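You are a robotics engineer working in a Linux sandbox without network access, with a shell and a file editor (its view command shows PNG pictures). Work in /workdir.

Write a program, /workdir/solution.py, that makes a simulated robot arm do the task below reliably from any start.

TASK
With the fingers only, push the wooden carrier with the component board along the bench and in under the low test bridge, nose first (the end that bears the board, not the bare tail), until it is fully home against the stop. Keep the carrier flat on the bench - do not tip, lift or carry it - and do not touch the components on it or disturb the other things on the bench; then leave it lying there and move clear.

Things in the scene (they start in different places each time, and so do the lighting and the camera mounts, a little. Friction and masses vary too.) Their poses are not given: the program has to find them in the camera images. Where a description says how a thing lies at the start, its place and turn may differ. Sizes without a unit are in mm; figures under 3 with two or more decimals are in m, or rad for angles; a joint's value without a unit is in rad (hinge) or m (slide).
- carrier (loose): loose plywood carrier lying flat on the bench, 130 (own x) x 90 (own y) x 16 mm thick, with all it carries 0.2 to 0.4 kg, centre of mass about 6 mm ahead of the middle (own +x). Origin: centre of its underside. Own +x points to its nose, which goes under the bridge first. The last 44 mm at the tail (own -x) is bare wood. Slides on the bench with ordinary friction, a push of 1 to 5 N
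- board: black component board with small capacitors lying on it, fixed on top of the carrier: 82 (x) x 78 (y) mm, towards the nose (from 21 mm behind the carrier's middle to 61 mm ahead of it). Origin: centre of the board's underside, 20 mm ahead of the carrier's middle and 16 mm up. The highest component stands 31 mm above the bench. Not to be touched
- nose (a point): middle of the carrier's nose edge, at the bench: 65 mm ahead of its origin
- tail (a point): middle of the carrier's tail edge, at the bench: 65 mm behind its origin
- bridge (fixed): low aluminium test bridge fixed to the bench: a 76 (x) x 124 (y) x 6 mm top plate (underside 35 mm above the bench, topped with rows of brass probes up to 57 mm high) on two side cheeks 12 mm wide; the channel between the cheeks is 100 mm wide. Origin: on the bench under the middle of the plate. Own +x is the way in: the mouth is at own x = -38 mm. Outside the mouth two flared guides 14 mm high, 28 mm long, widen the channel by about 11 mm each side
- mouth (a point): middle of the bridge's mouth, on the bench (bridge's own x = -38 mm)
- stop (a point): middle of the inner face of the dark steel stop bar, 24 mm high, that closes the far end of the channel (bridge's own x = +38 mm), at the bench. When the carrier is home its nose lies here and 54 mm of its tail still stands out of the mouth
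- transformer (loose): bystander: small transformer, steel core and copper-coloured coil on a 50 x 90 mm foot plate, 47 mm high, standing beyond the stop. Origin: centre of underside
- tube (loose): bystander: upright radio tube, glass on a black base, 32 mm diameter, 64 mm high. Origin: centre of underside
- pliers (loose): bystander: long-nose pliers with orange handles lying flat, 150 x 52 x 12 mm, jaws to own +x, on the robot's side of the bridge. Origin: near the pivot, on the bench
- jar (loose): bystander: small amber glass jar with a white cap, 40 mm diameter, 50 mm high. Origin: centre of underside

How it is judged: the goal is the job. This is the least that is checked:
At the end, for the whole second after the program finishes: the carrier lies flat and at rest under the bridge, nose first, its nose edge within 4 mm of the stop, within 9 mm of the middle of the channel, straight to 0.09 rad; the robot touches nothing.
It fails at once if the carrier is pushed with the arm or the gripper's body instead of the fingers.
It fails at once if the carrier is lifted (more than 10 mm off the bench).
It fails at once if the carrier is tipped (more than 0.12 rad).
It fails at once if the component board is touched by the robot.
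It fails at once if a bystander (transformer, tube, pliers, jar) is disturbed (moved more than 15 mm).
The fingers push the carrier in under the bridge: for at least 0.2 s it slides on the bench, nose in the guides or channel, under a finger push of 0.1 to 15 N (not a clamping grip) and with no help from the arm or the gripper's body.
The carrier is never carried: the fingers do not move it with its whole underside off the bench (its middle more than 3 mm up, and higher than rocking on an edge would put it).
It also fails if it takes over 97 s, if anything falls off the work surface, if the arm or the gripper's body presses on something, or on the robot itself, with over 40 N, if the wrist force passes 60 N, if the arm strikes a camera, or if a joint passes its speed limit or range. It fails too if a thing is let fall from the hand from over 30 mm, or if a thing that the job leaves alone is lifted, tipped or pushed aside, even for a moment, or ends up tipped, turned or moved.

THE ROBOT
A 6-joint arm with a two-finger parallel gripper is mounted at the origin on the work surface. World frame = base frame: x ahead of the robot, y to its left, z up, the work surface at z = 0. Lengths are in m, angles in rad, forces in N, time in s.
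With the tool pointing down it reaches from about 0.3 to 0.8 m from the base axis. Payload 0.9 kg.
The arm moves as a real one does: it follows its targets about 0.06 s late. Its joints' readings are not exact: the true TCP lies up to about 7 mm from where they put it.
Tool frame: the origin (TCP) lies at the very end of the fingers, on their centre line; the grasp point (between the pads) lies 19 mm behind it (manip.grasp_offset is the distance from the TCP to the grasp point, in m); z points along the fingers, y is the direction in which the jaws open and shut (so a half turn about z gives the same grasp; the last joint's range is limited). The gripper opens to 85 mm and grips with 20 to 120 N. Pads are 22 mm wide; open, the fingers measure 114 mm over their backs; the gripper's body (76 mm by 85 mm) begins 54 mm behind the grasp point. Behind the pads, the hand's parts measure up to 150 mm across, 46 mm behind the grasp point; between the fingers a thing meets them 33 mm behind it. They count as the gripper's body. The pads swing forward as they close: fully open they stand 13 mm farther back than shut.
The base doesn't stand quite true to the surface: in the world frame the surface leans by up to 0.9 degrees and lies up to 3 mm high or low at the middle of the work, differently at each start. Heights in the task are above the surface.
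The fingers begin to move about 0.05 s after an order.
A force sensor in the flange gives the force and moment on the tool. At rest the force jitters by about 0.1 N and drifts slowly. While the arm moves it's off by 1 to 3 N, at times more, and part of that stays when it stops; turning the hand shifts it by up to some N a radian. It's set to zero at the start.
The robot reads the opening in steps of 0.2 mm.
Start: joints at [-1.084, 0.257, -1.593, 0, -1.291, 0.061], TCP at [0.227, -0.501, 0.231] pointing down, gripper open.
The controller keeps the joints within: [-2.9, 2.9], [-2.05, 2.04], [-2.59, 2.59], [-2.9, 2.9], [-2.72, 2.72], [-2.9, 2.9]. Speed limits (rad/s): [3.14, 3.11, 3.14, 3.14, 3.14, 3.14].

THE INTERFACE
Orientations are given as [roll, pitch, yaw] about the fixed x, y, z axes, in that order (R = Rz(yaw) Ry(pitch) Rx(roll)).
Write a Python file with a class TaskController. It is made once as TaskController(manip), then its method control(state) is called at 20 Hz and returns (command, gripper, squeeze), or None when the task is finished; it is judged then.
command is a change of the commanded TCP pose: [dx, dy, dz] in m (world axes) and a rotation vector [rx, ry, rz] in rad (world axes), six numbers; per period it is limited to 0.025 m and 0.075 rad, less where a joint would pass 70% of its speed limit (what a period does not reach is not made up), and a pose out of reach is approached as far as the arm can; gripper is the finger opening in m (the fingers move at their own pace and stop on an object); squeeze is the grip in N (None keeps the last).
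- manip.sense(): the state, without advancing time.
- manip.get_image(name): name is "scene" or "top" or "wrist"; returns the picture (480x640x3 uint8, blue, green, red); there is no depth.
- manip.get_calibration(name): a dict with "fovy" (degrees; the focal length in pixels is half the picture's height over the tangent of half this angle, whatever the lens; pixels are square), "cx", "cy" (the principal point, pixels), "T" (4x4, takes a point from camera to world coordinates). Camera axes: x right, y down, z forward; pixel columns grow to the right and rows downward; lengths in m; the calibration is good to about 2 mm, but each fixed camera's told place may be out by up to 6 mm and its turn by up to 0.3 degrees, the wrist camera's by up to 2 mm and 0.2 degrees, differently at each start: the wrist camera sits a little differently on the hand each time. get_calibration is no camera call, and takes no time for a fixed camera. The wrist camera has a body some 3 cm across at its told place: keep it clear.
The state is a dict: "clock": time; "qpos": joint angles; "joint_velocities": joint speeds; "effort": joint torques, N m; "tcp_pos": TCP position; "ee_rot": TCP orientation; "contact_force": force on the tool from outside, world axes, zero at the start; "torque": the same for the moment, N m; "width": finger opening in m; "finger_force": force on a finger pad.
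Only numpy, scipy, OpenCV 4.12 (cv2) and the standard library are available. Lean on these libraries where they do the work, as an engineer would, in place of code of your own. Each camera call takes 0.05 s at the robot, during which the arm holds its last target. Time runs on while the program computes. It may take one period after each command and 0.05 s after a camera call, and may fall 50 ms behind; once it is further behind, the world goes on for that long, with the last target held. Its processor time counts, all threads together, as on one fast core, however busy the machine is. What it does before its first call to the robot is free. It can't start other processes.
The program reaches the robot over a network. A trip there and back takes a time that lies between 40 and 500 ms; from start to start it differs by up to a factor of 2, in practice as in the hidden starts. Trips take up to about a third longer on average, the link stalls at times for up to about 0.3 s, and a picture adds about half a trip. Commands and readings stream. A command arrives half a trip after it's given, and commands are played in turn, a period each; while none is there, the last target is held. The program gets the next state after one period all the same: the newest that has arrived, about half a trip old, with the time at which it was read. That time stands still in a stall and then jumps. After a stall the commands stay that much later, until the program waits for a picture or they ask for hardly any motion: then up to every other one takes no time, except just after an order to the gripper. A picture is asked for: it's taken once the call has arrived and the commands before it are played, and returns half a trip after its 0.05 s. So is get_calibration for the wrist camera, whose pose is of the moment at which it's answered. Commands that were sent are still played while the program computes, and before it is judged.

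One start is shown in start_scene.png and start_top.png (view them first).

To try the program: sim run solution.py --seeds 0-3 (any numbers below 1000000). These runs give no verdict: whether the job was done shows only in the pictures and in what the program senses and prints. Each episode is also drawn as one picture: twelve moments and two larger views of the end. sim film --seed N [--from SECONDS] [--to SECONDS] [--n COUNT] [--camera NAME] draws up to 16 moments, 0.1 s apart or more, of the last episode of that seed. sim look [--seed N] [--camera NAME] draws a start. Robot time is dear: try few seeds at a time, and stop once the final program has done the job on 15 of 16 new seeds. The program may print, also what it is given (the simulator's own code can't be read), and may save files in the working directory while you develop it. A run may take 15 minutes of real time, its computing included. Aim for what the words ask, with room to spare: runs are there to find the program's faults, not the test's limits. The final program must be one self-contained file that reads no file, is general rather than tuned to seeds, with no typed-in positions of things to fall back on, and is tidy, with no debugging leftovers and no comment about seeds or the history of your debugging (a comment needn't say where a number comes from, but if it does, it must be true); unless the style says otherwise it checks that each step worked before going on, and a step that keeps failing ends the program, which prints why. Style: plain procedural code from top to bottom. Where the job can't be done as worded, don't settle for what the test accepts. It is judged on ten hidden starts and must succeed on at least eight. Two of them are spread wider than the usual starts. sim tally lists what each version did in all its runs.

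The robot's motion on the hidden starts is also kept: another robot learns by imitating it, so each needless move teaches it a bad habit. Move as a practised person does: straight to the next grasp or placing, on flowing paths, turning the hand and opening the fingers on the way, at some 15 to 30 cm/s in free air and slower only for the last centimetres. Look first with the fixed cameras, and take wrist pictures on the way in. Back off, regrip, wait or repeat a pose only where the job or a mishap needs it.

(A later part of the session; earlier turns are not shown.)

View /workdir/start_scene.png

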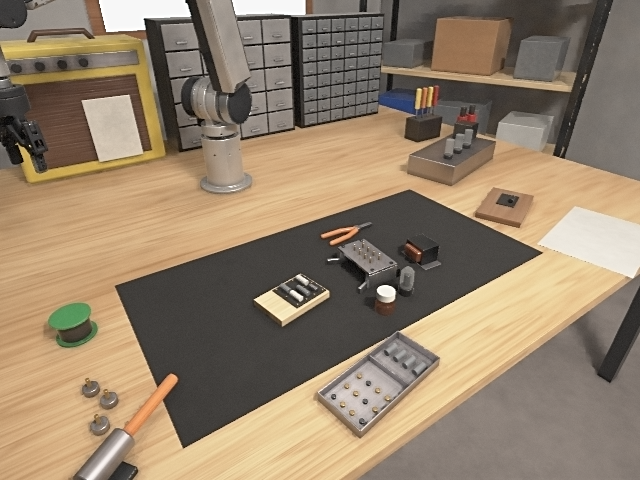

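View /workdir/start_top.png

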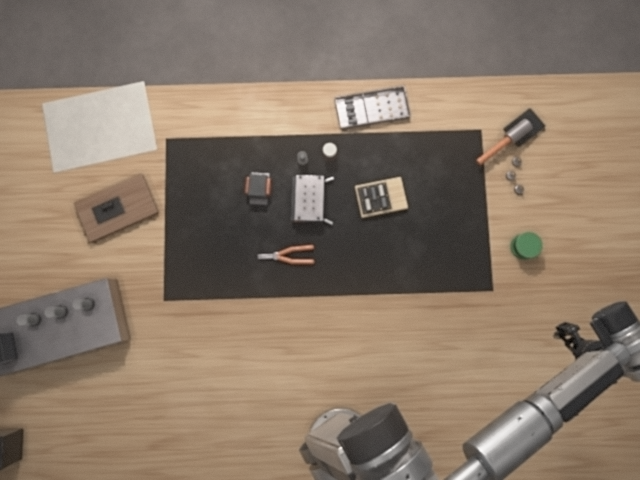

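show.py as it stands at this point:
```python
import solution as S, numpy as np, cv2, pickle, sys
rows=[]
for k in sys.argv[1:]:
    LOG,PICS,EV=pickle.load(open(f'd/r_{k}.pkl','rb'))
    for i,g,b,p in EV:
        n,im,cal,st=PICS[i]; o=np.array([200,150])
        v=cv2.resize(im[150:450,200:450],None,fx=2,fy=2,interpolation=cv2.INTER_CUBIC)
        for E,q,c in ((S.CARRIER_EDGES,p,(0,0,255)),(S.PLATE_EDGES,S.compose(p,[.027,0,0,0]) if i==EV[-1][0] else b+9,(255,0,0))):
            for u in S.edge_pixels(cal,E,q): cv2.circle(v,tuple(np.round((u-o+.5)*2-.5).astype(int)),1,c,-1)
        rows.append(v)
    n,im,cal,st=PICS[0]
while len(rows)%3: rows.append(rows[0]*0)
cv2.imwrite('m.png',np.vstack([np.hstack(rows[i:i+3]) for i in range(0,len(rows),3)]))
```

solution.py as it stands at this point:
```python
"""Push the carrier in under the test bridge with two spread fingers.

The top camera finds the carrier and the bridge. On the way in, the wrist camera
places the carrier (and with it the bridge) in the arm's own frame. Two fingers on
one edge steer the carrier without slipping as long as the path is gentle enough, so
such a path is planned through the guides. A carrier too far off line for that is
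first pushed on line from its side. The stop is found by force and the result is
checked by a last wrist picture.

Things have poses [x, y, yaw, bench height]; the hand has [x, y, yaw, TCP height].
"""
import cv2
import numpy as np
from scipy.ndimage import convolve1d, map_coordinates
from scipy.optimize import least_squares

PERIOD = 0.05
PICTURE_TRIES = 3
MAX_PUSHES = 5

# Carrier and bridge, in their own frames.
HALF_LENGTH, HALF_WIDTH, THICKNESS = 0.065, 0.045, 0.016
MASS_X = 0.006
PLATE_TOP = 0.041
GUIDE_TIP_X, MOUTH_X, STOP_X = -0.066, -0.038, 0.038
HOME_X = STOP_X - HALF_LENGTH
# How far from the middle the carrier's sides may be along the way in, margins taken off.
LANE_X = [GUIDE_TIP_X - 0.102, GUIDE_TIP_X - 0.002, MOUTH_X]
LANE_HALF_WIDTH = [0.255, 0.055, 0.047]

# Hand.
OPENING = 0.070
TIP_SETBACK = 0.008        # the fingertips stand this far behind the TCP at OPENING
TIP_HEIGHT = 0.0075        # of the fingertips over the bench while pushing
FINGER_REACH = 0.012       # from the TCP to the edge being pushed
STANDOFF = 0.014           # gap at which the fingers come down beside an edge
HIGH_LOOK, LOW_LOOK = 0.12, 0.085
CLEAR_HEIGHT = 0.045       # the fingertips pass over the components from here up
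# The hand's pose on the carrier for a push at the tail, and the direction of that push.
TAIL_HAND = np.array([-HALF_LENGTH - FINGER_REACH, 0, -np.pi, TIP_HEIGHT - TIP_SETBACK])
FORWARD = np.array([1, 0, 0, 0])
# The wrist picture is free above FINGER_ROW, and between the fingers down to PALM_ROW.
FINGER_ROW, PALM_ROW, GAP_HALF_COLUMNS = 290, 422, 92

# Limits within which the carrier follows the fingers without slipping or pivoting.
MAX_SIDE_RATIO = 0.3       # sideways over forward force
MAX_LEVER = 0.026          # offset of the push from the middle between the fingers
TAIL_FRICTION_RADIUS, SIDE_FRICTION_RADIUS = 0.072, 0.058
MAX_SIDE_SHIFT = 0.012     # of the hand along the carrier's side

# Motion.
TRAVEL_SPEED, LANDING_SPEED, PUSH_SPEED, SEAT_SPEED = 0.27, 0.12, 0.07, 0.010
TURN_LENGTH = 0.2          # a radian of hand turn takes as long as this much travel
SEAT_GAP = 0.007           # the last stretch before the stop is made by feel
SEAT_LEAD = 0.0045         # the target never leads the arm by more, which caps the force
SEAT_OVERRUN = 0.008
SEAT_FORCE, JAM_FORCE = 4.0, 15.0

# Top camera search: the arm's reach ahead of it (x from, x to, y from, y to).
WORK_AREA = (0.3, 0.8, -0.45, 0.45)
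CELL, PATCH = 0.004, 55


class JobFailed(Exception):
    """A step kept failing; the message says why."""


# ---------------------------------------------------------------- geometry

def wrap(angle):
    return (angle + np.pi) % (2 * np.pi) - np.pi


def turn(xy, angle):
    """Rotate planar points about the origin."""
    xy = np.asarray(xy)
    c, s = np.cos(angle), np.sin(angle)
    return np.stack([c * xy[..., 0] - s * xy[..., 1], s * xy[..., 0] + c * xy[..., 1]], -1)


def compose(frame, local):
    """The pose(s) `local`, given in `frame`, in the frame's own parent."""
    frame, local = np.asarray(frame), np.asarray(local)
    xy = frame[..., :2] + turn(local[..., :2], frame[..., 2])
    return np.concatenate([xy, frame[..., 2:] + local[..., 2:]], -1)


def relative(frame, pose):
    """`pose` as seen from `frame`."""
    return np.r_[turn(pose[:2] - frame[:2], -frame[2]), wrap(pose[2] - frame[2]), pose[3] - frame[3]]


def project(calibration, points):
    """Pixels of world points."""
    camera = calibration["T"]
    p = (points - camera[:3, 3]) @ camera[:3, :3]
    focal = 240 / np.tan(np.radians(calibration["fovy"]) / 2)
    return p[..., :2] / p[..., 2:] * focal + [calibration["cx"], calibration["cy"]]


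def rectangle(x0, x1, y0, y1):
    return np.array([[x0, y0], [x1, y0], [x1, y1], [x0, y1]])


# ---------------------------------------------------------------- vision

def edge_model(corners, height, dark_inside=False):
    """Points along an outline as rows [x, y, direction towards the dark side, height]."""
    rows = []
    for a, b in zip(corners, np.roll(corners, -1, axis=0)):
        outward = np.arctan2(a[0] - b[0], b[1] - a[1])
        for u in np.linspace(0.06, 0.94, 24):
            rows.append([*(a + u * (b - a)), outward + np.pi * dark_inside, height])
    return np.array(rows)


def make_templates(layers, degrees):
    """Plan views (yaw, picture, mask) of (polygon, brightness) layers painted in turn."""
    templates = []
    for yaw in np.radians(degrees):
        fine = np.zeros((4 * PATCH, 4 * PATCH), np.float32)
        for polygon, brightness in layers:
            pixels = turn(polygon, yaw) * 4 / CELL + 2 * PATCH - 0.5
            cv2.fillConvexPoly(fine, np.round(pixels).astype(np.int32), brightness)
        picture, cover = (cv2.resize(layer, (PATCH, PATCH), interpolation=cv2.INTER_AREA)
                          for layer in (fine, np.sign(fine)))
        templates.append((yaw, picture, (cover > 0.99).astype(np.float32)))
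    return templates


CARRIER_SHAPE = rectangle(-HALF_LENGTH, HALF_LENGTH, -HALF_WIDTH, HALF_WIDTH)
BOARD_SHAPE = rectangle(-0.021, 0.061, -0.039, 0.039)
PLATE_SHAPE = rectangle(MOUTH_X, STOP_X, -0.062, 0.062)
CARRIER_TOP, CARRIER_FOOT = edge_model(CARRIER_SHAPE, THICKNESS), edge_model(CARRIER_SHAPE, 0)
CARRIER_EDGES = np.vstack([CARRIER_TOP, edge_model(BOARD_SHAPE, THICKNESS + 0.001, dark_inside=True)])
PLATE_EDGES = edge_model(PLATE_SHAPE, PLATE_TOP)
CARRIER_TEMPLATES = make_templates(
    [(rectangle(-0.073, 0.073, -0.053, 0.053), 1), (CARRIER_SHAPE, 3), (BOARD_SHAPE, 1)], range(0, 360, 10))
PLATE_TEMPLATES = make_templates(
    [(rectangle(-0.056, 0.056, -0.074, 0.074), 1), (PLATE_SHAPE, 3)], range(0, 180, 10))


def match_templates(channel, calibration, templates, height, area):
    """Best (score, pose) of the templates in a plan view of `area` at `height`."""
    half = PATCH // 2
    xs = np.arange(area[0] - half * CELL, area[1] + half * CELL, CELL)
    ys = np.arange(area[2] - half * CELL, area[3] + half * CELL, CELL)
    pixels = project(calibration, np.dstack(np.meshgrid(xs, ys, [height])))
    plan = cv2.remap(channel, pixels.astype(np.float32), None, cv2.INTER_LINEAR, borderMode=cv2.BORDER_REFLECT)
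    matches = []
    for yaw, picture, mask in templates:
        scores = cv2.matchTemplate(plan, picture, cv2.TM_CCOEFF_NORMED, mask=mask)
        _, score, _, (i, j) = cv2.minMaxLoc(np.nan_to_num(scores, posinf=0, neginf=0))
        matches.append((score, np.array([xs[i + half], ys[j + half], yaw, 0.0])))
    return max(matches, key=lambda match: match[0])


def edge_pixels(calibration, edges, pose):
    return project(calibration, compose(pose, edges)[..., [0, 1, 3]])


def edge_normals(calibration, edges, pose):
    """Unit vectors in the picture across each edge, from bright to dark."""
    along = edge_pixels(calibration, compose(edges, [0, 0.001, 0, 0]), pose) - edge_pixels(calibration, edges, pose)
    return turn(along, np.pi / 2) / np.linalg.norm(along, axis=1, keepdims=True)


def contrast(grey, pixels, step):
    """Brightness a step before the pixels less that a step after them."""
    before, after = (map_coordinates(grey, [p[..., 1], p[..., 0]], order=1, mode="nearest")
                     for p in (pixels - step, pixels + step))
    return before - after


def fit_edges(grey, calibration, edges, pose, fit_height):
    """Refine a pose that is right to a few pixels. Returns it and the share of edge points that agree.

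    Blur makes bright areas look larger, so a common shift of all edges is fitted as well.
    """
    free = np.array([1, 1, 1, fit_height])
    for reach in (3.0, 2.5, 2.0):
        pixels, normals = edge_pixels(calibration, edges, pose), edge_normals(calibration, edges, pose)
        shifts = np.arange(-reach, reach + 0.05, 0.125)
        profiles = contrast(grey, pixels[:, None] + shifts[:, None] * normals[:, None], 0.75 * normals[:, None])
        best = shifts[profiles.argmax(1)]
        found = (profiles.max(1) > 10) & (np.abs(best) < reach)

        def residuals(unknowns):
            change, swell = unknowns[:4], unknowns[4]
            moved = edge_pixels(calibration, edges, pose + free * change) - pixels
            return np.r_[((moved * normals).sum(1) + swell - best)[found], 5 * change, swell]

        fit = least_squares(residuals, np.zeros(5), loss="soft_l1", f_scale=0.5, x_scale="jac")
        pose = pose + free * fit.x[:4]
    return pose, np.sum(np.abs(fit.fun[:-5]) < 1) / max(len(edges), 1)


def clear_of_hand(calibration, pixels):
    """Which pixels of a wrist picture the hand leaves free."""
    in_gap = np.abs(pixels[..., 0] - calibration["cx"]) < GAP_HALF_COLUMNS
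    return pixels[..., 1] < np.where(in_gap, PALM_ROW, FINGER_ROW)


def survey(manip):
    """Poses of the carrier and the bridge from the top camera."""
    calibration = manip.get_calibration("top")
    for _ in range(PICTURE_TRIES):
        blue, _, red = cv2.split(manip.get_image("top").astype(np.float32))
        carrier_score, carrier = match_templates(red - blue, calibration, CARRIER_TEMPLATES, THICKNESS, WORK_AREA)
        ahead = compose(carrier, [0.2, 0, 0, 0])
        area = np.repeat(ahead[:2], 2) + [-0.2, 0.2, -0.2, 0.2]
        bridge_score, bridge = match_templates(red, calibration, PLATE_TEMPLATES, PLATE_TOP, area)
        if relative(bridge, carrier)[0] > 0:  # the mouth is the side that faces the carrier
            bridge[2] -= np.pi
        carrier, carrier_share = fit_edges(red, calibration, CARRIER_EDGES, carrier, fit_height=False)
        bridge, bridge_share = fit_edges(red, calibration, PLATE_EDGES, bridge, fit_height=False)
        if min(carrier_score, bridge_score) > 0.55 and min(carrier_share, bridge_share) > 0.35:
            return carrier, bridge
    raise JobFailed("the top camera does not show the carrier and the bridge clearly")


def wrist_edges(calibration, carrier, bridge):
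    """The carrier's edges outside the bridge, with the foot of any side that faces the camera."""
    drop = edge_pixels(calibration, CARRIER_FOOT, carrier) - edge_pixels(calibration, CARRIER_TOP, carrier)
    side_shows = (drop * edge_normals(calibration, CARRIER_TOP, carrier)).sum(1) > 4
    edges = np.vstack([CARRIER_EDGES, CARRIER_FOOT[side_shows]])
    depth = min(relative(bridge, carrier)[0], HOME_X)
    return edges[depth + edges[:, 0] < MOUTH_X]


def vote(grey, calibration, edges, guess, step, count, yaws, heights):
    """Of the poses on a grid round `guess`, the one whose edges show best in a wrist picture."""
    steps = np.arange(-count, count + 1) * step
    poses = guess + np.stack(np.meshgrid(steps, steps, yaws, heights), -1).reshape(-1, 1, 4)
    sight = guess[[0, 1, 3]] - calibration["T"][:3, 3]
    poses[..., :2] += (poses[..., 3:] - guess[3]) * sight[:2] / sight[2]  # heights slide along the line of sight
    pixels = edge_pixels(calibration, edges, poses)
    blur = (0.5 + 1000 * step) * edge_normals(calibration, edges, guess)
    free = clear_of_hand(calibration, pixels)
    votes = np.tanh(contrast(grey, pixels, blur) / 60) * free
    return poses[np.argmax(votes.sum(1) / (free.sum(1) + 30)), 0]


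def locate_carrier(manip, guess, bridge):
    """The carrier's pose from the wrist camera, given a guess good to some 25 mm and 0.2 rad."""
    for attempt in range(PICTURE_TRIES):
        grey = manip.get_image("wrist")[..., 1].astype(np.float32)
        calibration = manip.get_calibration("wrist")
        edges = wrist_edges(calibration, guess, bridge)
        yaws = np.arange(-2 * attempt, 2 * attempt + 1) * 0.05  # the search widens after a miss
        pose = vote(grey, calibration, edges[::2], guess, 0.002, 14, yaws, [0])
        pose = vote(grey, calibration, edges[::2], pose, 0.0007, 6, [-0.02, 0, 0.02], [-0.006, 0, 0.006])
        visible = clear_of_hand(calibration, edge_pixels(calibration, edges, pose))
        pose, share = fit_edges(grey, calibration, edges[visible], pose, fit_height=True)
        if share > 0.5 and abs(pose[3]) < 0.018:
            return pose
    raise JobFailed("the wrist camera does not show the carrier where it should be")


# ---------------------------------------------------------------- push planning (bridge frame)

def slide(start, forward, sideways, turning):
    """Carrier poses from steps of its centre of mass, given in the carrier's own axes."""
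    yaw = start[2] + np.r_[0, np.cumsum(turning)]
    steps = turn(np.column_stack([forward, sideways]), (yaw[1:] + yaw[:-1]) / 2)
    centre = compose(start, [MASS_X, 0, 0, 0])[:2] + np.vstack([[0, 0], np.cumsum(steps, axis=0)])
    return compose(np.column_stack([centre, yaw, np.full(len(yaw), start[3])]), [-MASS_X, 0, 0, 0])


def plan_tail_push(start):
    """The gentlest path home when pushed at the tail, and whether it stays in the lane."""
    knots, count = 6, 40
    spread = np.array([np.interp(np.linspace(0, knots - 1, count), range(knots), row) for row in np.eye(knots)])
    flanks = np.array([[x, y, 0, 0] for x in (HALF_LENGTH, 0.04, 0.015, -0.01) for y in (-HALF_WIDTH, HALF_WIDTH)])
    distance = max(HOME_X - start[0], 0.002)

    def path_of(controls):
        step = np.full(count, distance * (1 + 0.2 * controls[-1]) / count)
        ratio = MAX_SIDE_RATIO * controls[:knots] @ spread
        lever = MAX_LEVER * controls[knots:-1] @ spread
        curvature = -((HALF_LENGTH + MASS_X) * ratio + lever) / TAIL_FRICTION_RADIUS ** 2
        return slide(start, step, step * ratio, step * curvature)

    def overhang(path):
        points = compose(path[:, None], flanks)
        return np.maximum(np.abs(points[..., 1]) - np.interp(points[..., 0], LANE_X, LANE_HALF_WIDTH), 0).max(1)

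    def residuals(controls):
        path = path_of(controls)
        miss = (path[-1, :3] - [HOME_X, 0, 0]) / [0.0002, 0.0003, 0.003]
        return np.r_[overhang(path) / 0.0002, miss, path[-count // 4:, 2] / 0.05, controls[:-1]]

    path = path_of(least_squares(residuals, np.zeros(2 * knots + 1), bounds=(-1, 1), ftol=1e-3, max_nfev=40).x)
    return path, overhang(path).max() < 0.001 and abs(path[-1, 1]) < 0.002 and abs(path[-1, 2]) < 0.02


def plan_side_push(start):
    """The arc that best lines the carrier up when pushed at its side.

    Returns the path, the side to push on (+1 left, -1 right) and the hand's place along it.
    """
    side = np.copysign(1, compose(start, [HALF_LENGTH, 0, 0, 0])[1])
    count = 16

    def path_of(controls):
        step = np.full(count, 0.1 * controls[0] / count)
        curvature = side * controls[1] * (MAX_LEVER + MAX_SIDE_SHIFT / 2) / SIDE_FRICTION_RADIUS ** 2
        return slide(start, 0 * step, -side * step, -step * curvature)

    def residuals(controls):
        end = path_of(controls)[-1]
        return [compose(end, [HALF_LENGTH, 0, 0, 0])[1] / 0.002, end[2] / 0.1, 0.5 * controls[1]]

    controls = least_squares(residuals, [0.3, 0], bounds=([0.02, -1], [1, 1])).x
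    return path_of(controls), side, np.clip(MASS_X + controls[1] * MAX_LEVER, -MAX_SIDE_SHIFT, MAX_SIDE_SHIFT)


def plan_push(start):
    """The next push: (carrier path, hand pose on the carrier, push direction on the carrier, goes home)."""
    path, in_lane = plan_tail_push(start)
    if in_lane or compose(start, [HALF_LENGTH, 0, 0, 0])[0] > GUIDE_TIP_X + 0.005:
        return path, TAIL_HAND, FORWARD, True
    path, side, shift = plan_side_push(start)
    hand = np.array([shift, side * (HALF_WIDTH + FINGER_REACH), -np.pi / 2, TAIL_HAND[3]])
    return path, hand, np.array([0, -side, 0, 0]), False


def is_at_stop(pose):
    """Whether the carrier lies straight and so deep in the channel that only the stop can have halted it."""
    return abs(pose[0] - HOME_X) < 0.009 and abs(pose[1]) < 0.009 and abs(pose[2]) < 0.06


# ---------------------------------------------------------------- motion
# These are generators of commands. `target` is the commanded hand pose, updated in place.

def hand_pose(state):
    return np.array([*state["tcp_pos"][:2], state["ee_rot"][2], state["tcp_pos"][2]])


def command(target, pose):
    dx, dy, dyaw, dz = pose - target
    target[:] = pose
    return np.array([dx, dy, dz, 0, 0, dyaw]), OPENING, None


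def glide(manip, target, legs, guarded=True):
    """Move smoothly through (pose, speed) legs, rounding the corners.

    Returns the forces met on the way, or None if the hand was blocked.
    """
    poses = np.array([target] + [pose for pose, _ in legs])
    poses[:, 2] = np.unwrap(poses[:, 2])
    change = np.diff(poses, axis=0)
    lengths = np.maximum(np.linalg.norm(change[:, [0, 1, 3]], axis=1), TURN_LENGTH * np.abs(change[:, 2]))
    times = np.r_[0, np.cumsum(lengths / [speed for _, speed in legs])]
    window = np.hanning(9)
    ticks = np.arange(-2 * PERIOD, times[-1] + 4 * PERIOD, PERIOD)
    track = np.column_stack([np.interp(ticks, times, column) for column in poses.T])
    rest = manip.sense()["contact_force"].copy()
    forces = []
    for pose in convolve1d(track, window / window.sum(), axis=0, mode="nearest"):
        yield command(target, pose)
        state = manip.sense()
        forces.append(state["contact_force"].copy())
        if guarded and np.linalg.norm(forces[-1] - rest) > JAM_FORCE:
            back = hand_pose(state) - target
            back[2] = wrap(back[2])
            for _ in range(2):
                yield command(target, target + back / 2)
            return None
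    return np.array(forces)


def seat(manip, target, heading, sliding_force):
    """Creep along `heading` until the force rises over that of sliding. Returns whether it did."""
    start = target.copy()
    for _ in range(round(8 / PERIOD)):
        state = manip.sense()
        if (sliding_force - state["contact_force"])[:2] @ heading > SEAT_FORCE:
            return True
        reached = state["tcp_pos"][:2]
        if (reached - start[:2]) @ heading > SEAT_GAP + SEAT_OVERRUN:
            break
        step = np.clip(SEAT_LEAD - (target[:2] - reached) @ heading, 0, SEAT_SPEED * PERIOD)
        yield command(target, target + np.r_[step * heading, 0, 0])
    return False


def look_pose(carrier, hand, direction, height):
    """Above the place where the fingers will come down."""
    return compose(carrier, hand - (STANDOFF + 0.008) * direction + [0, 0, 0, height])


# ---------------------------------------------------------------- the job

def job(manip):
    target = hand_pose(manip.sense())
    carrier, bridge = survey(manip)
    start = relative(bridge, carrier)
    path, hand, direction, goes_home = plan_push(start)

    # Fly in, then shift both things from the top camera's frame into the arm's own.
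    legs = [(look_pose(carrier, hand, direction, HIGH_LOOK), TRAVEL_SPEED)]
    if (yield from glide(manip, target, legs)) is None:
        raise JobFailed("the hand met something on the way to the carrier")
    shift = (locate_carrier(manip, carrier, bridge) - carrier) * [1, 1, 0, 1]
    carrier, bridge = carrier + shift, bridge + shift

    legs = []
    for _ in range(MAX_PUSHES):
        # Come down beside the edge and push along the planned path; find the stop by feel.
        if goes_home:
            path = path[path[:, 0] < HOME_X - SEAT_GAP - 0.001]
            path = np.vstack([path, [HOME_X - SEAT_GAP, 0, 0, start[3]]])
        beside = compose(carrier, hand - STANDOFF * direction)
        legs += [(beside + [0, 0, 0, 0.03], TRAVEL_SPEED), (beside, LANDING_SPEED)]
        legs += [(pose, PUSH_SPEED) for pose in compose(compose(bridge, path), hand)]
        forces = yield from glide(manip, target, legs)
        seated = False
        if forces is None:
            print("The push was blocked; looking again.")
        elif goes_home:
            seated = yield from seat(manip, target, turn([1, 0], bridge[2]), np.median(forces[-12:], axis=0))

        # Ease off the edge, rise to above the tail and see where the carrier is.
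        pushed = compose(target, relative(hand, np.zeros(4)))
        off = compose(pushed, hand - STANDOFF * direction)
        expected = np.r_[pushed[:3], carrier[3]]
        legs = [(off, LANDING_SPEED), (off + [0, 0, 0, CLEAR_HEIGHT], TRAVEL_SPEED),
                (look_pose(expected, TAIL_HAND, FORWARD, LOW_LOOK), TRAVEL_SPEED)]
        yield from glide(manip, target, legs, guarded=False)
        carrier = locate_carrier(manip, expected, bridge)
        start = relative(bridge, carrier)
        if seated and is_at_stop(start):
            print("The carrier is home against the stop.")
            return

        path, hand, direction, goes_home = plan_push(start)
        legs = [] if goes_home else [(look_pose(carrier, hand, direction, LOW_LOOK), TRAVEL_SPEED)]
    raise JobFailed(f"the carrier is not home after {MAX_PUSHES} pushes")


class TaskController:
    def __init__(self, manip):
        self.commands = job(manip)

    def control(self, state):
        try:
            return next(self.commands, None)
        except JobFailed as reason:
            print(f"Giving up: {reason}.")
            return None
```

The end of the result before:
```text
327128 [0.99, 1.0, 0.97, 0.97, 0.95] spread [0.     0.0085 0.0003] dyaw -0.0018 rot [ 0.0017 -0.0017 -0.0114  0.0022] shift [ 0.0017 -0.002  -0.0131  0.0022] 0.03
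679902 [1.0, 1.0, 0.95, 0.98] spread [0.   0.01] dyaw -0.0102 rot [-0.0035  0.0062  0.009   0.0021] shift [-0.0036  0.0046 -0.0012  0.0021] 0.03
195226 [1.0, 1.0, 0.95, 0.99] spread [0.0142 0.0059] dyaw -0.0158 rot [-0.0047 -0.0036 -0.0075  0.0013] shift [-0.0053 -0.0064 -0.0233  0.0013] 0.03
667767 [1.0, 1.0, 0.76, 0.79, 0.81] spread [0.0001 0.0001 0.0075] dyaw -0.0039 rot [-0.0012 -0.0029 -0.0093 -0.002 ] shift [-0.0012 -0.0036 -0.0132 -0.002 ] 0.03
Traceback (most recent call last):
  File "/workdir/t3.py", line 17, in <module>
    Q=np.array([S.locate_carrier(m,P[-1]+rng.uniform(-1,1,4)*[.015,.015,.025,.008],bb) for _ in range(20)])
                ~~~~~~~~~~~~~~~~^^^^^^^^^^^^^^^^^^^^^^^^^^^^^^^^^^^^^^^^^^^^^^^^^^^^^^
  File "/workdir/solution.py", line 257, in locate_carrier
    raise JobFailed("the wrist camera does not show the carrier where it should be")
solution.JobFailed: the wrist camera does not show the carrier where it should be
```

```bash
cd /workdir; cat > t4.py <<'E'
import solution as S, numpy as np, cv2, pickle, glob, time, os
np.set_printoptions(precision=4,suppress=True,linewidth=200)
class M:
    def __init__(s,im,cal): s.im,s.cal=im,cal
    def get_image(s,n): return s.im
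    def get_calibration(s,n): return s.cal
V=S.vote; vs=[]
def v(*a):
    r=V(*a); vs.append(r); return r
S.vote=v
rng=np.random.default_rng(0); bad=n=0; T=0
for f in sorted(glob.glob('d/r_*'),key=os.path.getmtime):
    LOG,PICS,EV=pickle.load(open(f,'rb'))
    for i,g,bb,p in EV:
        m=M(*PICS[i][1:3]); P=S.locate_carrier(m,g,bb); k=0
        for _ in range(15):
            d=rng.uniform(-1,1,4)*[.015,.015,.025,.009]; vs.clear(); t=time.process_time()
            try: q=S.locate_carrier(m,P+d,bb)
            except S.JobFailed: q=P+1
            T+=time.process_time()-t; n+=1
            if np.abs(q-P)[[0,1,3]].max()>.002:
                bad+=1; k+=1
                if k<3: print(f,i,d,S.relative(P,vs[0]),S.relative(P,vs[1]),S.relative(P,q))
print(bad,n,T/n)
E
python3 t4.py
```

```text
d/r_327128.pkl 2 [-0.006   0.0052 -0.015   0.008 ] [ 0.005   0.0011 -0.015   0.008 ] [ 0.0072 -0.      0.005   0.002 ] [ 0.0084  0.0001  0.0013 -0.0001]
d/r_327128.pkl 2 [-0.004  -0.0118  0.0065  0.0077] [0.0041 0.0009 0.0065 0.0077] [0.0076 0.0001 0.0065 0.0017] [ 0.0087  0.0001  0.0004 -0.0006]
d/r_679902.pkl 2 [ 0.0103 -0.0023  0.024   0.0085] [-0.0048  0.0029  0.024   0.0085] [-0.0032  0.0018  0.004   0.0085] [-0.0035  0.002   0.0002  0.0085]
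d/r_679902.pkl 2 [ 0.0109  0.006  -0.0103  0.0048] [-0.0027 -0.0075 -0.0103  0.0048] [ 0.0006 -0.0056 -0.0103 -0.0012] [ 0.0034 -0.0051 -0.0011 -0.0061]
d/r_195226.pkl 1 [ 0.0119  0.0025 -0.023   0.0038] [ 0.0049  0.0003 -0.023   0.0038] [ 0.0058 -0.     -0.003   0.0038] [0.0061 0.     0.0023 0.0004]
d/r_195226.pkl 1 [0.0021 0.0098 0.0016 0.0056] [ 0.0043 -0.0002  0.0016  0.0056] [ 0.0066  0.0002  0.0016 -0.0004] [0.0061 0.     0.0021 0.0002]
d/r_563019.pkl 1 [-0.0148  0.0066  0.0088  0.0028] [-0.001  -0.0015  0.0088  0.0028] [-0.0016 -0.0039  0.0088  0.0088] [-0.0016 -0.0042 -0.0012  0.0091]
d/r_563019.pkl 1 [ 0.0056  0.0026 -0.0192  0.003 ] [-0.001  -0.0019 -0.0192  0.003 ] [-0.0016 -0.0044  0.0008  0.009 ] [-0.0017 -0.0046 -0.0008  0.01  ]
d/r_192955.pkl 2 [ 0.0123  0.0098  0.0178 -0.0071] [ 0.0038  0.0001  0.0178 -0.0071] [ 0.0037  0.0015 -0.0022 -0.0071] [ 0.005   0.0016  0.0005 -0.0091]
d/r_192955.pkl 2 [ 0.0018 -0.0144  0.0031  0.0064] [-0.0035  0.0099  0.0031  0.0064] [-0.0002  0.0129  0.0031  0.0004] [ 0.0023  0.0121 -0.0026 -0.0042]
d/r_192955.pkl 3 [ 0.0068  0.0019 -0.0215  0.0062] [-0.0031  0.0089 -0.0215  0.0062] [ 0.      0.0077 -0.0015  0.0002] [-0.0007  0.0065  0.      0.0012]
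d/r_192955.pkl 3 [-0.0077  0.0098 -0.0033  0.0062] [-0.0033  0.0094 -0.0033  0.0062] [-0.      0.0068 -0.0033  0.0002] [-0.0006  0.0067 -0.0002  0.0011]
27 270 0.04036049295925921
```

```bash
cd /workdir; python3 - <<'E'
s=open('solution.py').read()
s=s.replace('''        pose = vote(grey, calibration, edges[::2], guess, 0.002, 14, yaws, [0])
        pose = vote(grey, calibration, edges[::2], pose, 0.0007, 6, [-0.02, 0, 0.02], [-0.006, 0, 0.006])
''','''        pose = vote(grey, calibration, edges[::4], guess, 0.0015, 18, yaws, [-0.008, 0, 0.008])
        edges = wrist_edges(calibration, pose, bridge)
        pose = vote(grey, calibration, edges[::3], pose, 0.0008, 10, [-0.02, 0, 0.02], [-0.005, 0, 0.005])
''').replace('''        edges = wrist_edges(calibration, guess, bridge)
''','''        edges = wrist_edges(calibration, guess, bridge)
''').replace("votes = np.tanh(contrast(grey, pixels, blur) / 60) * free","votes = np.tanh(contrast(np.log(grey + 30), pixels, blur) / 0.6) * free").replace("(free.sum(1) + 30)","(free.sum(1) + len(edges))")
open('solution.py','w').write(s)
E
python3 t4.py
```

```text
d/r_679902.pkl 2 [-0.0108  0.0061  0.0161  0.0087] [-0.0005 -0.0124  0.0161  0.0007] [ 0.0023 -0.0128 -0.0039 -0.0043] [ 0.0049 -0.0144 -0.0023 -0.0088]
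d/r_563019.pkl 1 [ 0.0056  0.0026 -0.0192  0.003 ] [-0.0016 -0.0048 -0.0192  0.011 ] [-0.0023 -0.005   0.0008  0.011 ] [-0.0018 -0.0046 -0.0006  0.0097]
d/r_563019.pkl 1 [ 0.0063 -0.0081 -0.0178  0.0045] [-0.0016 -0.0022 -0.0178  0.0045] [-0.0008 -0.002   0.0022  0.0045] [-0.0019 -0.005  -0.0001  0.0108]
d/r_192955.pkl 2 [ 0.0031  0.0105 -0.0104 -0.0042] [ 0.0063 -0.0029 -0.0104 -0.0122] [ 0.0038  0.002   0.0096 -0.0072] [ 0.005   0.0016  0.0005 -0.0091]
9 270 0.07364318965555558
```

```bash
cd /workdir; python3 - <<'E'
s=open('solution.py').read()
a=s.index('def vote('); b=s.index('def survey(') if s.index('def survey(')>s.index('def vote(') else s.index('# ---------------------------------------------------------------- push planning')
s=s[:a]+'''def edge_scores(grey, calibration, edges, poses, blur):
    """How well the edges show within `blur` pixels in a wrist picture, for each of some similar poses."""
    pixels = edge_pixels(calibration, edges, poses[:, None])
    free = clear_of_hand(calibration, pixels)
    step = blur * edge_normals(calibration, edges, poses.mean(0))
    votes = np.tanh(contrast(np.log(grey + 30), pixels, step) / 0.6) * free
    return votes.sum(1) / (free.sum(1) + len(edges))


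def rough_poses(grey, calibration, edges, guess, yaws):
    """The most promising distinct poses on a grid round `guess`."""
    steps = np.arange(-0.027, 0.028, 0.0015)
    poses = guess + np.stack(np.meshgrid(steps, steps, yaws, [-0.007, 0, 0.007]), -1).reshape(-1, 4)
    scores = edge_scores(grey, calibration, edges[::4], poses, 2.0)
    picks = []
    for _ in range(8):
        picks.append(poses[scores.argmax()])
        scores[np.linalg.norm((poses - picks[-1])[:, [0, 1, 3]], axis=1) < 0.004] = -np.inf
    return picks


def locate_carrier(manip, guess, bridge):
    """The carrier's pose from the wrist camera, given a guess good to some 25 mm and 0.2 rad.

    Its parallel edges lie close together, so several rough poses are refined and the best is kept.
    """
    for attempt in range(PICTURE_TRIES):
        grey = manip.get_image("wrist")[..., 1].astype(np.float32)
        calibration = manip.get_calibration("wrist")
        edges = wrist_edges(calibration, guess, bridge)
        yaws = np.arange(-2 * attempt, 2 * attempt + 1) * 0.05  # the search widens after a miss
        fits = []
        for rough in rough_poses(grey, calibration, edges, guess, yaws):
            visible = clear_of_hand(calibration, edge_pixels(calibration, edges, rough))
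            fits.append(fit_edges(grey, calibration, edges[visible], rough, fit_height=True))
        scores = edge_scores(grey, calibration, edges, np.array([pose for pose, _ in fits]), 1.0)
        pose, share = fits[scores.argmax()]
        if share > 0.5 and abs(pose[3]) < 0.018:
            return pose
    raise JobFailed("the wrist camera does not show the carrier where it should be")


'''+s[b:]
s=s.replace('''x_scale="jac")''','''x_scale="jac", ftol=1e-3)''')
open('solution.py','w').write(s)
t=open('t4.py').read()
t=t.replace("V=S.vote; vs=[]","vs=[]").replace("S.vote=v","").replace("S.relative(P,vs[0]),S.relative(P,vs[1]),","").replace("range(15)","range(30)").replace("; k=0","; k=0; print(f,i,S.relative(p,P))")
open('t4.py','w').write(t)
E
OMP_NUM_THREADS=1 python3 t4.py
```

```text
d/r_327128.pkl 1 [-0.0002 -0.0001 -0.0016  0.0008]
d/r_327128.pkl 2 [-0.0002 -0.0001 -0.0005  0.0006]
d/r_327128.pkl 3 [-0.      0.0002  0.0031  0.0004]
d/r_679902.pkl 1 [ 0.005  -0.      0.0007 -0.0001]
d/r_679902.pkl 2 [-0.001   0.0001  0.0023  0.0021]
d/r_679902.pkl 2 [-0.0058 -0.0081  0.0075 -0.0042] [ 0.0019 -0.0005 -0.0006 -0.0034]
d/r_679902.pkl 2 [-0.0113 -0.0127  0.0017 -0.006 ] [ 0.0017 -0.0005 -0.0007 -0.0029]
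d/r_195226.pkl 1 [ 0.0002 -0.      0.0005 -0.0002]
d/r_195226.pkl 2 [0.     0.0001 0.0013 0.0001]
d/r_195226.pkl 2 [ 0.0005 -0.0031  0.0145 -0.0006] [ 0.0015 -0.0006 -0.002  -0.0027]
d/r_195226.pkl 2 [-0.0069 -0.0037  0.022  -0.0027] [ 0.0015 -0.0006 -0.0022 -0.0027]
d/r_667767.pkl 1 [ 0.0001  0.0006  0.0009 -0.0003]
d/r_667767.pkl 2 [ 0.0006 -0.     -0.0006 -0.0003]
d/r_667767.pkl 3 [ 0.006  -0.     -0.0013  0.0009]
d/r_563019.pkl 1 [-0.0001 -0.0002 -0.0005  0.001 ]
d/r_563019.pkl 1 [-0.0123 -0.0058  0.0071 -0.0041] [ 0.0022  0.006   0.0027 -0.0131]
d/r_563019.pkl 1 [-0.0053  0.0037  0.002  -0.0077] [ 0.0018  0.0049  0.0007 -0.0106]
d/r_563019.pkl 2 [ 0.0004  0.0001  0.0023 -0.0003]
d/r_563019.pkl 3 [0.0004 0.0002 0.0033 0.0001]
d/r_521844.pkl 1 [ 0.0003 -0.      0.0001 -0.0002]
d/r_521844.pkl 2 [-0.0001  0.0001  0.0023  0.0004]
d/r_192955.pkl 1 [ 0.0003 -0.      0.     -0.0002]
d/r_192955.pkl 2 [ 0.0057 -0.0001 -0.0034  0.001 ]
d/r_192955.pkl 2 [ 0.0014 -0.0063 -0.014  -0.0081] [ 0.0041  0.0016  0.0013 -0.0075]
d/r_192955.pkl 2 [ 0.0066 -0.0137 -0.0163 -0.0032] [ 0.0038  0.0016  0.0014 -0.007 ]
d/r_192955.pkl 3 [0.0001 0.0001 0.0017 0.    ]
d/r_192955.pkl 3 [-0.0081  0.0063  0.0176 -0.0008] [ 0.0028 -0.0007  0.0004 -0.005 ]
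20 540 0.13224639641296312
```

```bash
cd /workdir; cat > t5.py <<'E'
import solution as S, numpy as np, cv2, pickle
np.set_printoptions(precision=4,suppress=True,linewidth=200)
out=[]
for k,j,d in (('563019',0,[-0.0123,-0.0058,0.0071,-0.0041]),('192955',1,[0.0071,-0.0063,-0.014,-0.0071])):
    LOG,PICS,EV=pickle.load(open(f'd/r_{k}.pkl','rb')); i,g,b,p=EV[j]; im,cal=PICS[i][1:3]; grey=im[...,1].astype(np.float32)
    guess=p+d; E=S.wrist_edges(cal,guess,b); F=[]
    for r in S.rough_poses(grey,cal,E,guess,[0])+[p]:
        q,sh=S.fit_edges(grey,cal,E[S.clear_of_hand(cal,S.edge_pixels(cal,E,r))],r,True); sc=S.edge_scores(grey,cal,E,q[None],1.)[0]; F.append((sc,q)); print(S.relative(p,r),S.relative(p,q),sh,sc)
    q=max(F[:-1],key=lambda x:x[0])[1]; o=np.array([200,230])
    v=cv2.resize(im[230:450,200:450],None,fx=3,fy=3,interpolation=cv2.INTER_CUBIC)
    for u in S.edge_pixels(cal,E,q): cv2.circle(v,tuple(np.round((u-o+.5)*3-.5).astype(int)),1,(0,0,255),-1)
    out.append(v)
cv2.imwrite('m.png',np.hstack(out))
E
python3 t5.py
```

View /workdir/m.png

```text
[-0.0002  0.0018  0.0071 -0.0041] [-0.     -0.0002 -0.0003  0.0009] 0.9012345679012346 0.29498525099320844
[ 0.002   0.0054  0.0071 -0.0111] [ 0.0018  0.0049  0.     -0.01  ] 0.7607361963190185 0.27306790716729884
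[-0.001  -0.0015  0.0071  0.0029] [ 0.      0.0003 -0.0004 -0.0003] 0.9926470588235294 0.2587204991348226
[0.0001 0.0065 0.0071 0.0029] [0.     0.0075 0.0014 0.0001] 0.823076923076923 0.2288599562370914
[ 0.0031  0.0134  0.0071 -0.0111] [ 0.0024  0.0139  0.0018 -0.0134] 0.717391304347826 0.20571521168023768
[ 0.0005  0.0113  0.0071 -0.0041] [0.     0.0075 0.0009 0.0001] 0.8106060606060606 0.22955423113943516
[ 0.0081  0.0054  0.0071 -0.0111] [ 0.0081  0.0053  0.0037 -0.0109] 0.536144578313253 0.18890799374718054
[ 0.0052 -0.0015  0.0071  0.0029] [ 0.0055 -0.0009  0.0019  0.0021] 0.6086956521739131 0.17602868807517877
[0. 0. 0. 0.] [-0.0001 -0.0002 -0.0004  0.001 ] 0.906832298136646 0.29483209956776013
[ 0.0058 -0.0005 -0.014  -0.0001] [ 0.0058 -0.     -0.003   0.0009] 0.9732142857142857 0.36615746361868723
[ 0.0104 -0.0014 -0.014  -0.0071] [ 0.0058 -0.     -0.0031  0.0009] 0.9732142857142857 0.3692354815346854
[ 0.0136 -0.0026 -0.014  -0.0141] [ 0.0086 -0.0011 -0.0047 -0.0042] 0.8214285714285714 0.3416780063084194
[ 0.0105 -0.015  -0.014  -0.0071] [ 0.0102 -0.0159 -0.0009 -0.0072] 0.6132075471698113 0.23964623424494377
[ 0.0066 -0.0079 -0.014  -0.0001] [ 0.0071 -0.0071 -0.0019 -0.0016] 0.6964285714285714 0.2913923604147775
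[ 0.0106  0.0107 -0.014  -0.0071] [ 0.0138  0.0117 -0.0067 -0.0135] 0.7352941176470589 0.05089802409327308
[ 0.0059  0.0116 -0.014  -0.0001] [ 0.008   0.0121 -0.0062 -0.0029] 0.7244897959183674 0.29940601530529204
[ 0.0098 -0.0091 -0.014  -0.0071] [ 0.0117 -0.0093 -0.0032 -0.0098] 0.7232142857142857 0.21017330033438547
[0. 0. 0. 0.] [-0.0007 -0.      0.      0.0013] 0.7232142857142857 0.268375107220241
```

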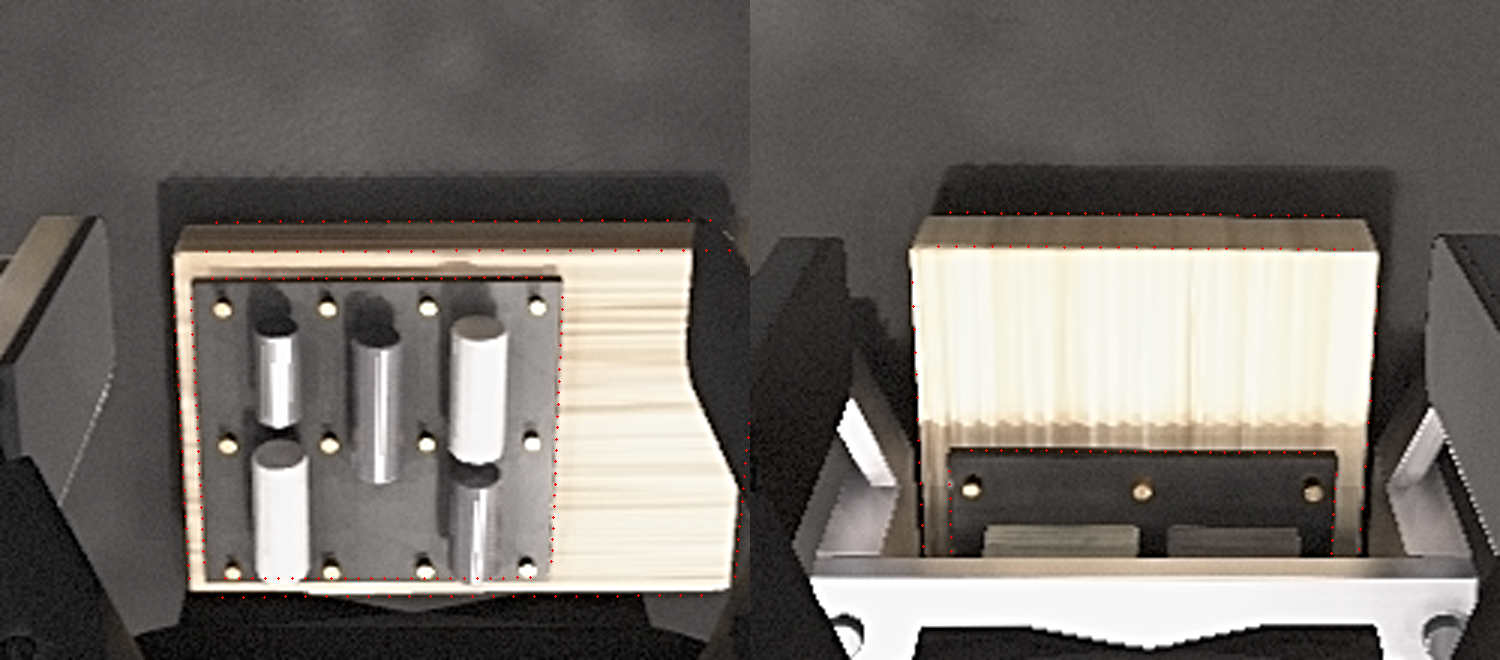

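```bash
cd /workdir; python3 - <<'E'
s=open('solution.py').read()
s=s.replace('''        scores = edge_scores(grey, calibration, edges, np.array([pose for pose, _ in fits]), 1.0)
        pose, share = fits[scores.argmax()]
''','''        poses, shares = map(np.array, zip(*fits))
        pose, share = fits[np.argmax(shares * edge_scores(grey, calibration, edges, poses, 1.0))]
''')
a=s.index('def look_pose'); b=s.index('# ---------------------------------------------------------------- the job')
s=s[:a]+'''def look_pose(carrier, direction, height):
    """Where the wrist camera sees the carrier past the fingers, on the way to a push in `direction`."""
    if direction[0]:
        return compose(carrier, [TAIL_HAND[0] - 0.022, 0, TAIL_HAND[2], height])
    return compose(carrier, [0, 0.04 - 0.02 * direction[1], SIDE_HAND_YAW, height])


'''+s[b:]
s=s.replace("look_pose(carrier, hand, direction, HIGH_LOOK)","look_pose(carrier, direction, HIGH_LOOK)").replace("look_pose(carrier, hand, direction, LOW_LOOK)","look_pose(carrier, direction, LOW_LOOK)").replace("look_pose(expected, TAIL_HAND, FORWARD,","look_pose(expected, FORWARD,")
s=s.replace("-np.pi / 2, TAIL_HAND[3]])","SIDE_HAND_YAW, TAIL_HAND[3]])").replace('''FORWARD = np.array([1, 0, 0, 0])
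''','''FORWARD = np.array([1, 0, 0, 0])
SIDE_HAND_YAW = -np.pi / 2  # on the carrier, for a push at either side
''')
s=s.replace("legs += [(beside + [0, 0, 0, 0.03], TRAVEL_SPEED)","legs += [(beside + [0, 0, 0, 0.035], TRAVEL_SPEED)")
open('solution.py','w').write(s)
E
OMP_NUM_THREADS=1 python3 t4.py | awk 'NF>8 || NF<4'; cat solution.py wrap_body.py > dev.py; sim run dev.py --seeds 38; sim run dev.py --seeds 9
```

```text
0 540 0.1255212138537037
seed 38: ran (15.3 s, 0.66 s of it while the program computed)
  peaks (forces smoothed over 0.04 s; joint_speed as a share of its limit): {'wrist_N': 10.43, 'joint_speed': 0.37}
  printed:
    plan [-0.1735 -0.0323 -0.0059  0.    ] ('side', array([-0.1734,  0.    , -0.0002,  0.    ]))
    3.42 seen-guess [-0.004   0.0121 -0.0029  0.    ] in bridge [-0.1774 -0.0201 -0.0088  0.    ]
    7.33 seen-guess [ 0.0037  0.0006 -0.0085 -0.0003] in bridge [-0.1697  0.0006 -0.0086 -0.0003]
    plan [-0.1697  0.0006 -0.0086 -0.0003] home
    seat True slide [-0.3 -0.6 -0.3] dt 1.15 past nominal mm -0.2
    12.64 seen-guess [-0.0013 -0.0014 -0.0078 -0.0012] in bridge [-0.0258 -0.0014 -0.0078 -0.0015]
    The carrier is home against the stop.
    key 651159
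seed 38 drawn, picture: /workdir/pics/film_10_38.png
1 run
seed 9: ran (15.56 s, 0.71 s of it while the program computed)
  peaks (forces smoothed over 0.04 s; joint_speed as a share of its limit): {'wrist_N': 9.33, 'joint_speed': 0.39}
  printed:
    plan [-0.1824  0.0292  0.2905  0.    ] ('side', array([-0.1778, -0.0008,  0.0115,  0.    ]))
    3.32 seen-guess [ 0.0014  0.0136 -0.0005 -0.0039] in bridge [-0.1849  0.0426  0.29   -0.0039]
    7.54 seen-guess [ 0.0025  0.0016 -0.0128 -0.0006] in bridge [-0.1753  0.0008 -0.0013 -0.0006]
    plan [-0.1753  0.0008 -0.0013 -0.0006] home
    seat True slide [-0.5 -2.3 -1.6] dt 1.05 past nominal mm 1.0
    12.90 seen-guess [-0.0026 -0.0006 -0.0182  0.0003] in bridge [-0.0261 -0.0006 -0.0182 -0.0004]
    The carrier is home against the stop.
    key 823873
seed 9 drawn, picture: /workdir/pics/film_11_9.png
1 run
```

```bash
cd /workdir; cat > wide_body.py <<'E'
_job2=job
def job(m):
    t=hand_pose(m.sense()); home=t.copy(); c,b=survey(m); s=relative(b,c)
    side=-np.sign(s[1]); k=np.sign(s[2])*10; d=np.array([0,-side,0,0]); n=10; st=np.full(n,.0025)
    yield from glide(m,t,[(look_pose(c,d,HIGH_LOOK),.27)])
    c=locate_carrier(m,c,b); hand=np.array([-side*np.sign(k)*.02,side*.057,-np.pi/2,-.0005]); be=compose(c,hand-.014*d)
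    yield from glide(m,t,[(be+[0,0,0,.035],.27),(be,.12)]+[(p,.07) for p in compose(slide(c,0*st,-side*st,k*st),hand)])
    yield from glide(m,t,[(t+np.r_[turn([0,side*.014],c[2]),0,0],.1),(t+[0,0,0,.15],.27),(home,.3)])
    print('--- wide start'); PICS.clear(); EV.clear()
    yield from _job2(m)
E
cat > jam_body.py <<'E'
_plan2=plan_push; N=[0]
def plan_push(s):
    r=_plan2(s); N[0]+=1
    if N[0]==1:
        u=np.linspace(0,1,40)[:,None]; p=s+u*(np.array([HOME_X,-0.075,-.25,0])-s)
        p=s+np.minimum(u*3.5,1)*[0,-.017-s[1],-.08-s[2],0]+u*[HOME_X-s[0],0,0,0]
        return (p,)+r[1:]
    return r
E
cat solution.py wrap_body.py wide_body.py > wide.py; cat solution.py wrap_body.py jam_body.py > jam.py; sim run wide.py --seeds 31;  sim run wide.py --seeds 13; sim run jam.py --seeds 17
```

```text
seed 31: ran (31.02 s, 2.22 s of it while the program computed)
  peaks (forces smoothed over 0.04 s; joint_speed as a share of its limit): {'wrist_N': 37.36, 'joint_speed': 0.37}
  printed:
    3.17 seen-guess [-0.0061  0.0142  0.0003 -0.002 ] in bridge [-0.1872 -0.0176 -0.231  -0.002 ]
    --- wide start
    plan [-0.1919 -0.0542 -0.482   0.    ] ('side', array([-0.1783,  0.0004, -0.0057,  0.    ]))
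    11.23 seen-guess [-0.0093  0.0123  0.007  -0.0005] in bridge [-0.1944 -0.0389 -0.475  -0.0005]
    16.24 seen-guess [ 0.0092  0.0183 -0.0383 -0.0016] in bridge [-0.169   0.0187 -0.044  -0.0016]
    plan [-0.169   0.0187 -0.044  -0.0016] home
    The push was blocked; looking again.
    21.32 seen-guess [-0.0122  0.0061  0.2486 -0.0024] in bridge [-0.1224  0.0253  0.1337 -0.004 ]
    plan [-0.1224  0.0253  0.1337 -0.004 ] home
    The push was blocked; looking again.
    24.12 seen-guess [-0.001  -0.0103  0.0948 -0.0054] in bridge [-0.1213  0.0298  0.0911 -0.0094]
    plan [-0.1213  0.0298  0.0911 -0.0094] home
    The push was blocked; looking again.
    26.91 seen-guess [-0.0003 -0.0099  0.0785  0.0001] in bridge [-0.1225  0.0331  0.052  -0.0093]
    plan [-0.1225  0.0331  0.052  -0.0093] home
    The push was blocked; looking again.
    29.64 seen-guess [-0.0006 -0.0083  0.0714  0.0004] in bridge [-0.1235  0.0355  0.0225 -0.0089]
    plan [-0.1235  0.0355  0.0225 -0.0089] home
    Giving up: the carrier is not home after 5 pushes.
    key 593151
seed 31 drawn, picture: /workdir/pics/film_12_31.png
1 run
seed 13: stopped at 48.92 s: the force at the wrist passed 60 N (48.92 s, 1.3 s of it while the program computed)
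  peaks (forces smoothed over 0.04 s; joint_speed as a share of its limit): {'wrist_N': 61.41, 'joint_speed': 0.44}
  printed:
    3.35 seen-guess [-0.0086  0.0102 -0.0086 -0.0009] in bridge [-0.2167  0.0436 -0.3534 -0.0009]
    --- wide start
    plan [-0.1996  0.0536 -0.591   0.    ] home
    11.01 seen-guess [-0.0077  0.0106 -0.019  -0.0021] in bridge [-0.2001  0.0667 -0.6099 -0.0021]
    seat False slide [ 2.  -0.3 -0.6] dt 7.99 past nominal mm -18.6
    24.37 seen-guess [-0.0042  0.0056 -0.0957 -0.0048] in bridge [-0.0382  0.0056 -0.0957 -0.0048]
    plan [-0.0382  0.0056 -0.0957 -0.0048] home
    seat False slide [1.3 1.3 0.2] dt 8.00 past nominal mm -19.0
    34.98 seen-guess [-0.0031  0.0062 -0.0856 -0.0014] in bridge [-0.0371  0.0062 -0.0856 -0.0062]
    plan [-0.0371  0.0062 -0.0856 -0.0062] home
    seat False slide [ 1.3  1.5 -0.1] dt 8.01 past nominal mm -19.0
    45.58 seen-guess [-0.0028  0.0062 -0.082  -0.0006] in bridge [-0.0368  0.0062 -0.082  -0.0068]
    plan [-0.0368  0.0062 -0.082  -0.0068] home
    The push was blocked; looking again.
    47.96 seen-guess [ 0.0239 -0.0065  0.0032 -0.0057] in bridge [-0.0321  0.0044 -0.0857 -0.0125]
    plan [-0.0321  0.0044 -0.0857 -0.0125] home
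seed 13 drawn, picture: /workdir/pics/film_13_13.png
1 run
seed 17: ran (18.14 s, 0.76 s of it while the program computed)
  peaks (forces smoothed over 0.04 s; joint_speed as a share of its limit): {'wrist_N': 40.04, 'joint_speed': 0.38}
  printed:
    plan [-0.2039 -0.0076  0.0734  0.    ] home
    2.71 seen-guess [-0.0063 -0.0019 -0.005  -0.0021] in bridge [-0.2101 -0.0099  0.0684 -0.0021]
    The push was blocked; looking again.
    6.28 seen-guess [-0.0013  0.0005 -0.0152 -0.0001] in bridge [-0.1265 -0.0159 -0.0945 -0.0001]
    plan [-0.1265 -0.0159 -0.0945 -0.0001] ('side', array([-0.1256,  0.0007, -0.0102, -0.0001]))
    11.03 seen-guess [-0.0007 -0.     -0.0143 -0.0001] in bridge [-0.1263  0.0007 -0.0245 -0.0002]
    plan [-0.1263  0.0007 -0.0245 -0.0002] home
    seat True slide [ 1.1 -2.3  1.8] dt 0.95 past nominal mm 0.3
    15.58 seen-guess [-0.003  -0.0022 -0.0118  0.0012] in bridge [-0.0275 -0.0022 -0.0118  0.001 ]
    The carrier is home against the stop.
    key 448802
seed 17 drawn, picture: /workdir/pics/film_14_17.png
1 run
```

```bash
cd /workdir; python3 - <<'E'
import pickle,numpy as np,glob,os
import solution as S
np.set_printoptions(precision=4,suppress=True,linewidth=200)
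LOG,PICS,EV=pickle.load(open('d/r_593151.pkl','rb'))
print('first look: actual hand minus intended', S.hand_pose(PICS[1][3])-S.look_pose(EV[0][1],np.array([0,1,0,0]),S.HIGH_LOOK))
for f in sorted(glob.glob('d/r_*'),key=os.path.getmtime):
    LOG,PICS,EV=pickle.load(open(f,'rb'))
    F=np.array([s['contact_force'] for s,r in LOG]); sp=np.array([0 if r is None else np.linalg.norm(r[0][:3])*20 for s,r in LOG]); z=np.array([s['tcp_pos'][2] for s,r in LOG])
    m=(abs(sp-.07)<.003)&(z<.01)
    t=np.array([s['clock'] for s,r in LOG])
    print(f,'push %.1f free %.1f'%(np.linalg.norm(F[m],axis=1).max(),np.linalg.norm(F[z>.03],axis=1).max()),'stalls',(np.diff(t)==0).sum())
E
```

```text
first look: actual hand minus intended [-0.0179 -0.0131 -0.029  -0.0001]
d/r_327128.pkl push 13.1 free 7.8 stalls 0
d/r_679902.pkl push 14.4 free 3.0 stalls 0
d/r_195226.pkl push 11.0 free 3.9 stalls 0
d/r_667767.pkl push 8.3 free 2.9 stalls 0
d/r_563019.pkl push 10.5 free 4.1 stalls 5
d/r_521844.pkl push 11.9 free 2.3 stalls 0
d/r_192955.pkl push 14.2 free 4.7 stalls 3
d/r_651159.pkl push 10.8 free 2.6 stalls 3
d/r_823873.pkl push 11.0 free 4.5 stalls 0
d/r_593151.pkl push 14.6 free 3.3 stalls 6
d/r_448802.pkl push 11.3 free 3.7 stalls 1
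```

```bash
cd /workdir; python3 - <<'E'
s=open('solution.py').read()
s=s.replace('''def command(target, pose):''','''def hand_error(state, target):
    error = hand_pose(state) - target
    error[2] = wrap(error[2])
    return error


def check_arrival(manip, target):
    """With the arm at rest: if it has not followed the commands in full, go on from where it is."""
    error = hand_error(manip.sense(), target)
    if np.linalg.norm(error[[0, 1, 3]]) > 0.003 or abs(error[2]) > 0.015:
        target += error


def command(target, pose):''')
s=s.replace('''            back = hand_pose(state) - target
            back[2] = wrap(back[2])
''','''            back = hand_error(state, target)
''')
s=s.replace('''    carrier, bridge = carrier + shift, bridge + shift
''','''    carrier, bridge = carrier + shift, bridge + shift
    check_arrival(manip, target)
''')
s=s.replace('''        carrier = locate_carrier(manip, expected, bridge)
''','''        carrier = locate_carrier(manip, expected, bridge)
        carrier[3] = bridge[3]  # the first picture shows more of the carrier and gives the better height
        check_arrival(manip, target)
''').replace("np.r_[pushed[:3], carrier[3]]","np.r_[pushed[:3], bridge[3]]").replace("[HOME_X - SEAT_GAP, 0, 0, start[3]]","[HOME_X - SEAT_GAP, 0, 0, 0]")
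s=s.replace("4.0, 15.0","4.0, 12.0").replace("0.12, 0.07, 0.010","0.12, 0.065, 0.011").replace("round(8 / PERIOD)","round(6 / PERIOD)")
open('solution.py','w').write(s)
E
cat solution.py wrap_body.py wide_body.py > wide.py; sim run wide.py --seeds 31;  sim run wide.py --seeds 13
```

```text
seed 31: ran (24.54 s, 1.17 s of it while the program computed)
  peaks (forces smoothed over 0.04 s; joint_speed as a share of its limit): {'wrist_N': 11.65, 'joint_speed': 0.37}
  printed:
    3.17 seen-guess [-0.0061  0.0142  0.0003 -0.002 ] in bridge [-0.1872 -0.0176 -0.231  -0.002 ]
    --- wide start
    plan [-0.1919 -0.0542 -0.482   0.    ] ('side', array([-0.1783,  0.0004, -0.0057,  0.    ]))
    11.23 seen-guess [-0.0093  0.0123  0.007  -0.0005] in bridge [-0.1944 -0.0389 -0.475  -0.0005]
    16.38 seen-guess [ 0.0023  0.0016 -0.0099 -0.001 ] in bridge [-0.176   0.002  -0.0156 -0.001 ]
    plan [-0.176   0.002  -0.0156  0.    ] home
    seat True slide [ 0.1 -4.   1.9] dt 0.94 past nominal mm 1.5
    21.82 seen-guess [-0.0033 -0.0021 -0.0072 -0.    ] in bridge [-0.0269 -0.0021 -0.0072 -0.    ]
    The carrier is home against the stop.
    key 593151
seed 31 drawn, picture: /workdir/pics/film_15_31.png
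1 run
seed 13: ran (19.69 s, 1.01 s of it while the program computed)
  peaks (forces smoothed over 0.04 s; joint_speed as a share of its limit): {'wrist_N': 16.17, 'joint_speed': 0.44}
  printed:
    3.35 seen-guess [-0.0086  0.0102 -0.0086 -0.0009] in bridge [-0.2167  0.0436 -0.3534 -0.0009]
    --- wide start
    plan [-0.1996  0.0536 -0.591   0.    ] home
    11.01 seen-guess [-0.0077  0.0106 -0.019  -0.0021] in bridge [-0.2001  0.0667 -0.6099 -0.0021]
    seat True slide [ 0.8  0.1 -0.5] dt 0.50 past nominal mm -5.0
    16.95 seen-guess [-0.0038 -0.001  -0.0186  0.0017] in bridge [-0.0323 -0.001  -0.0186  0.0017]
    The carrier is home against the stop.
    key 311434
seed 13 drawn, picture: /workdir/pics/film_16_13.png
1 run
```

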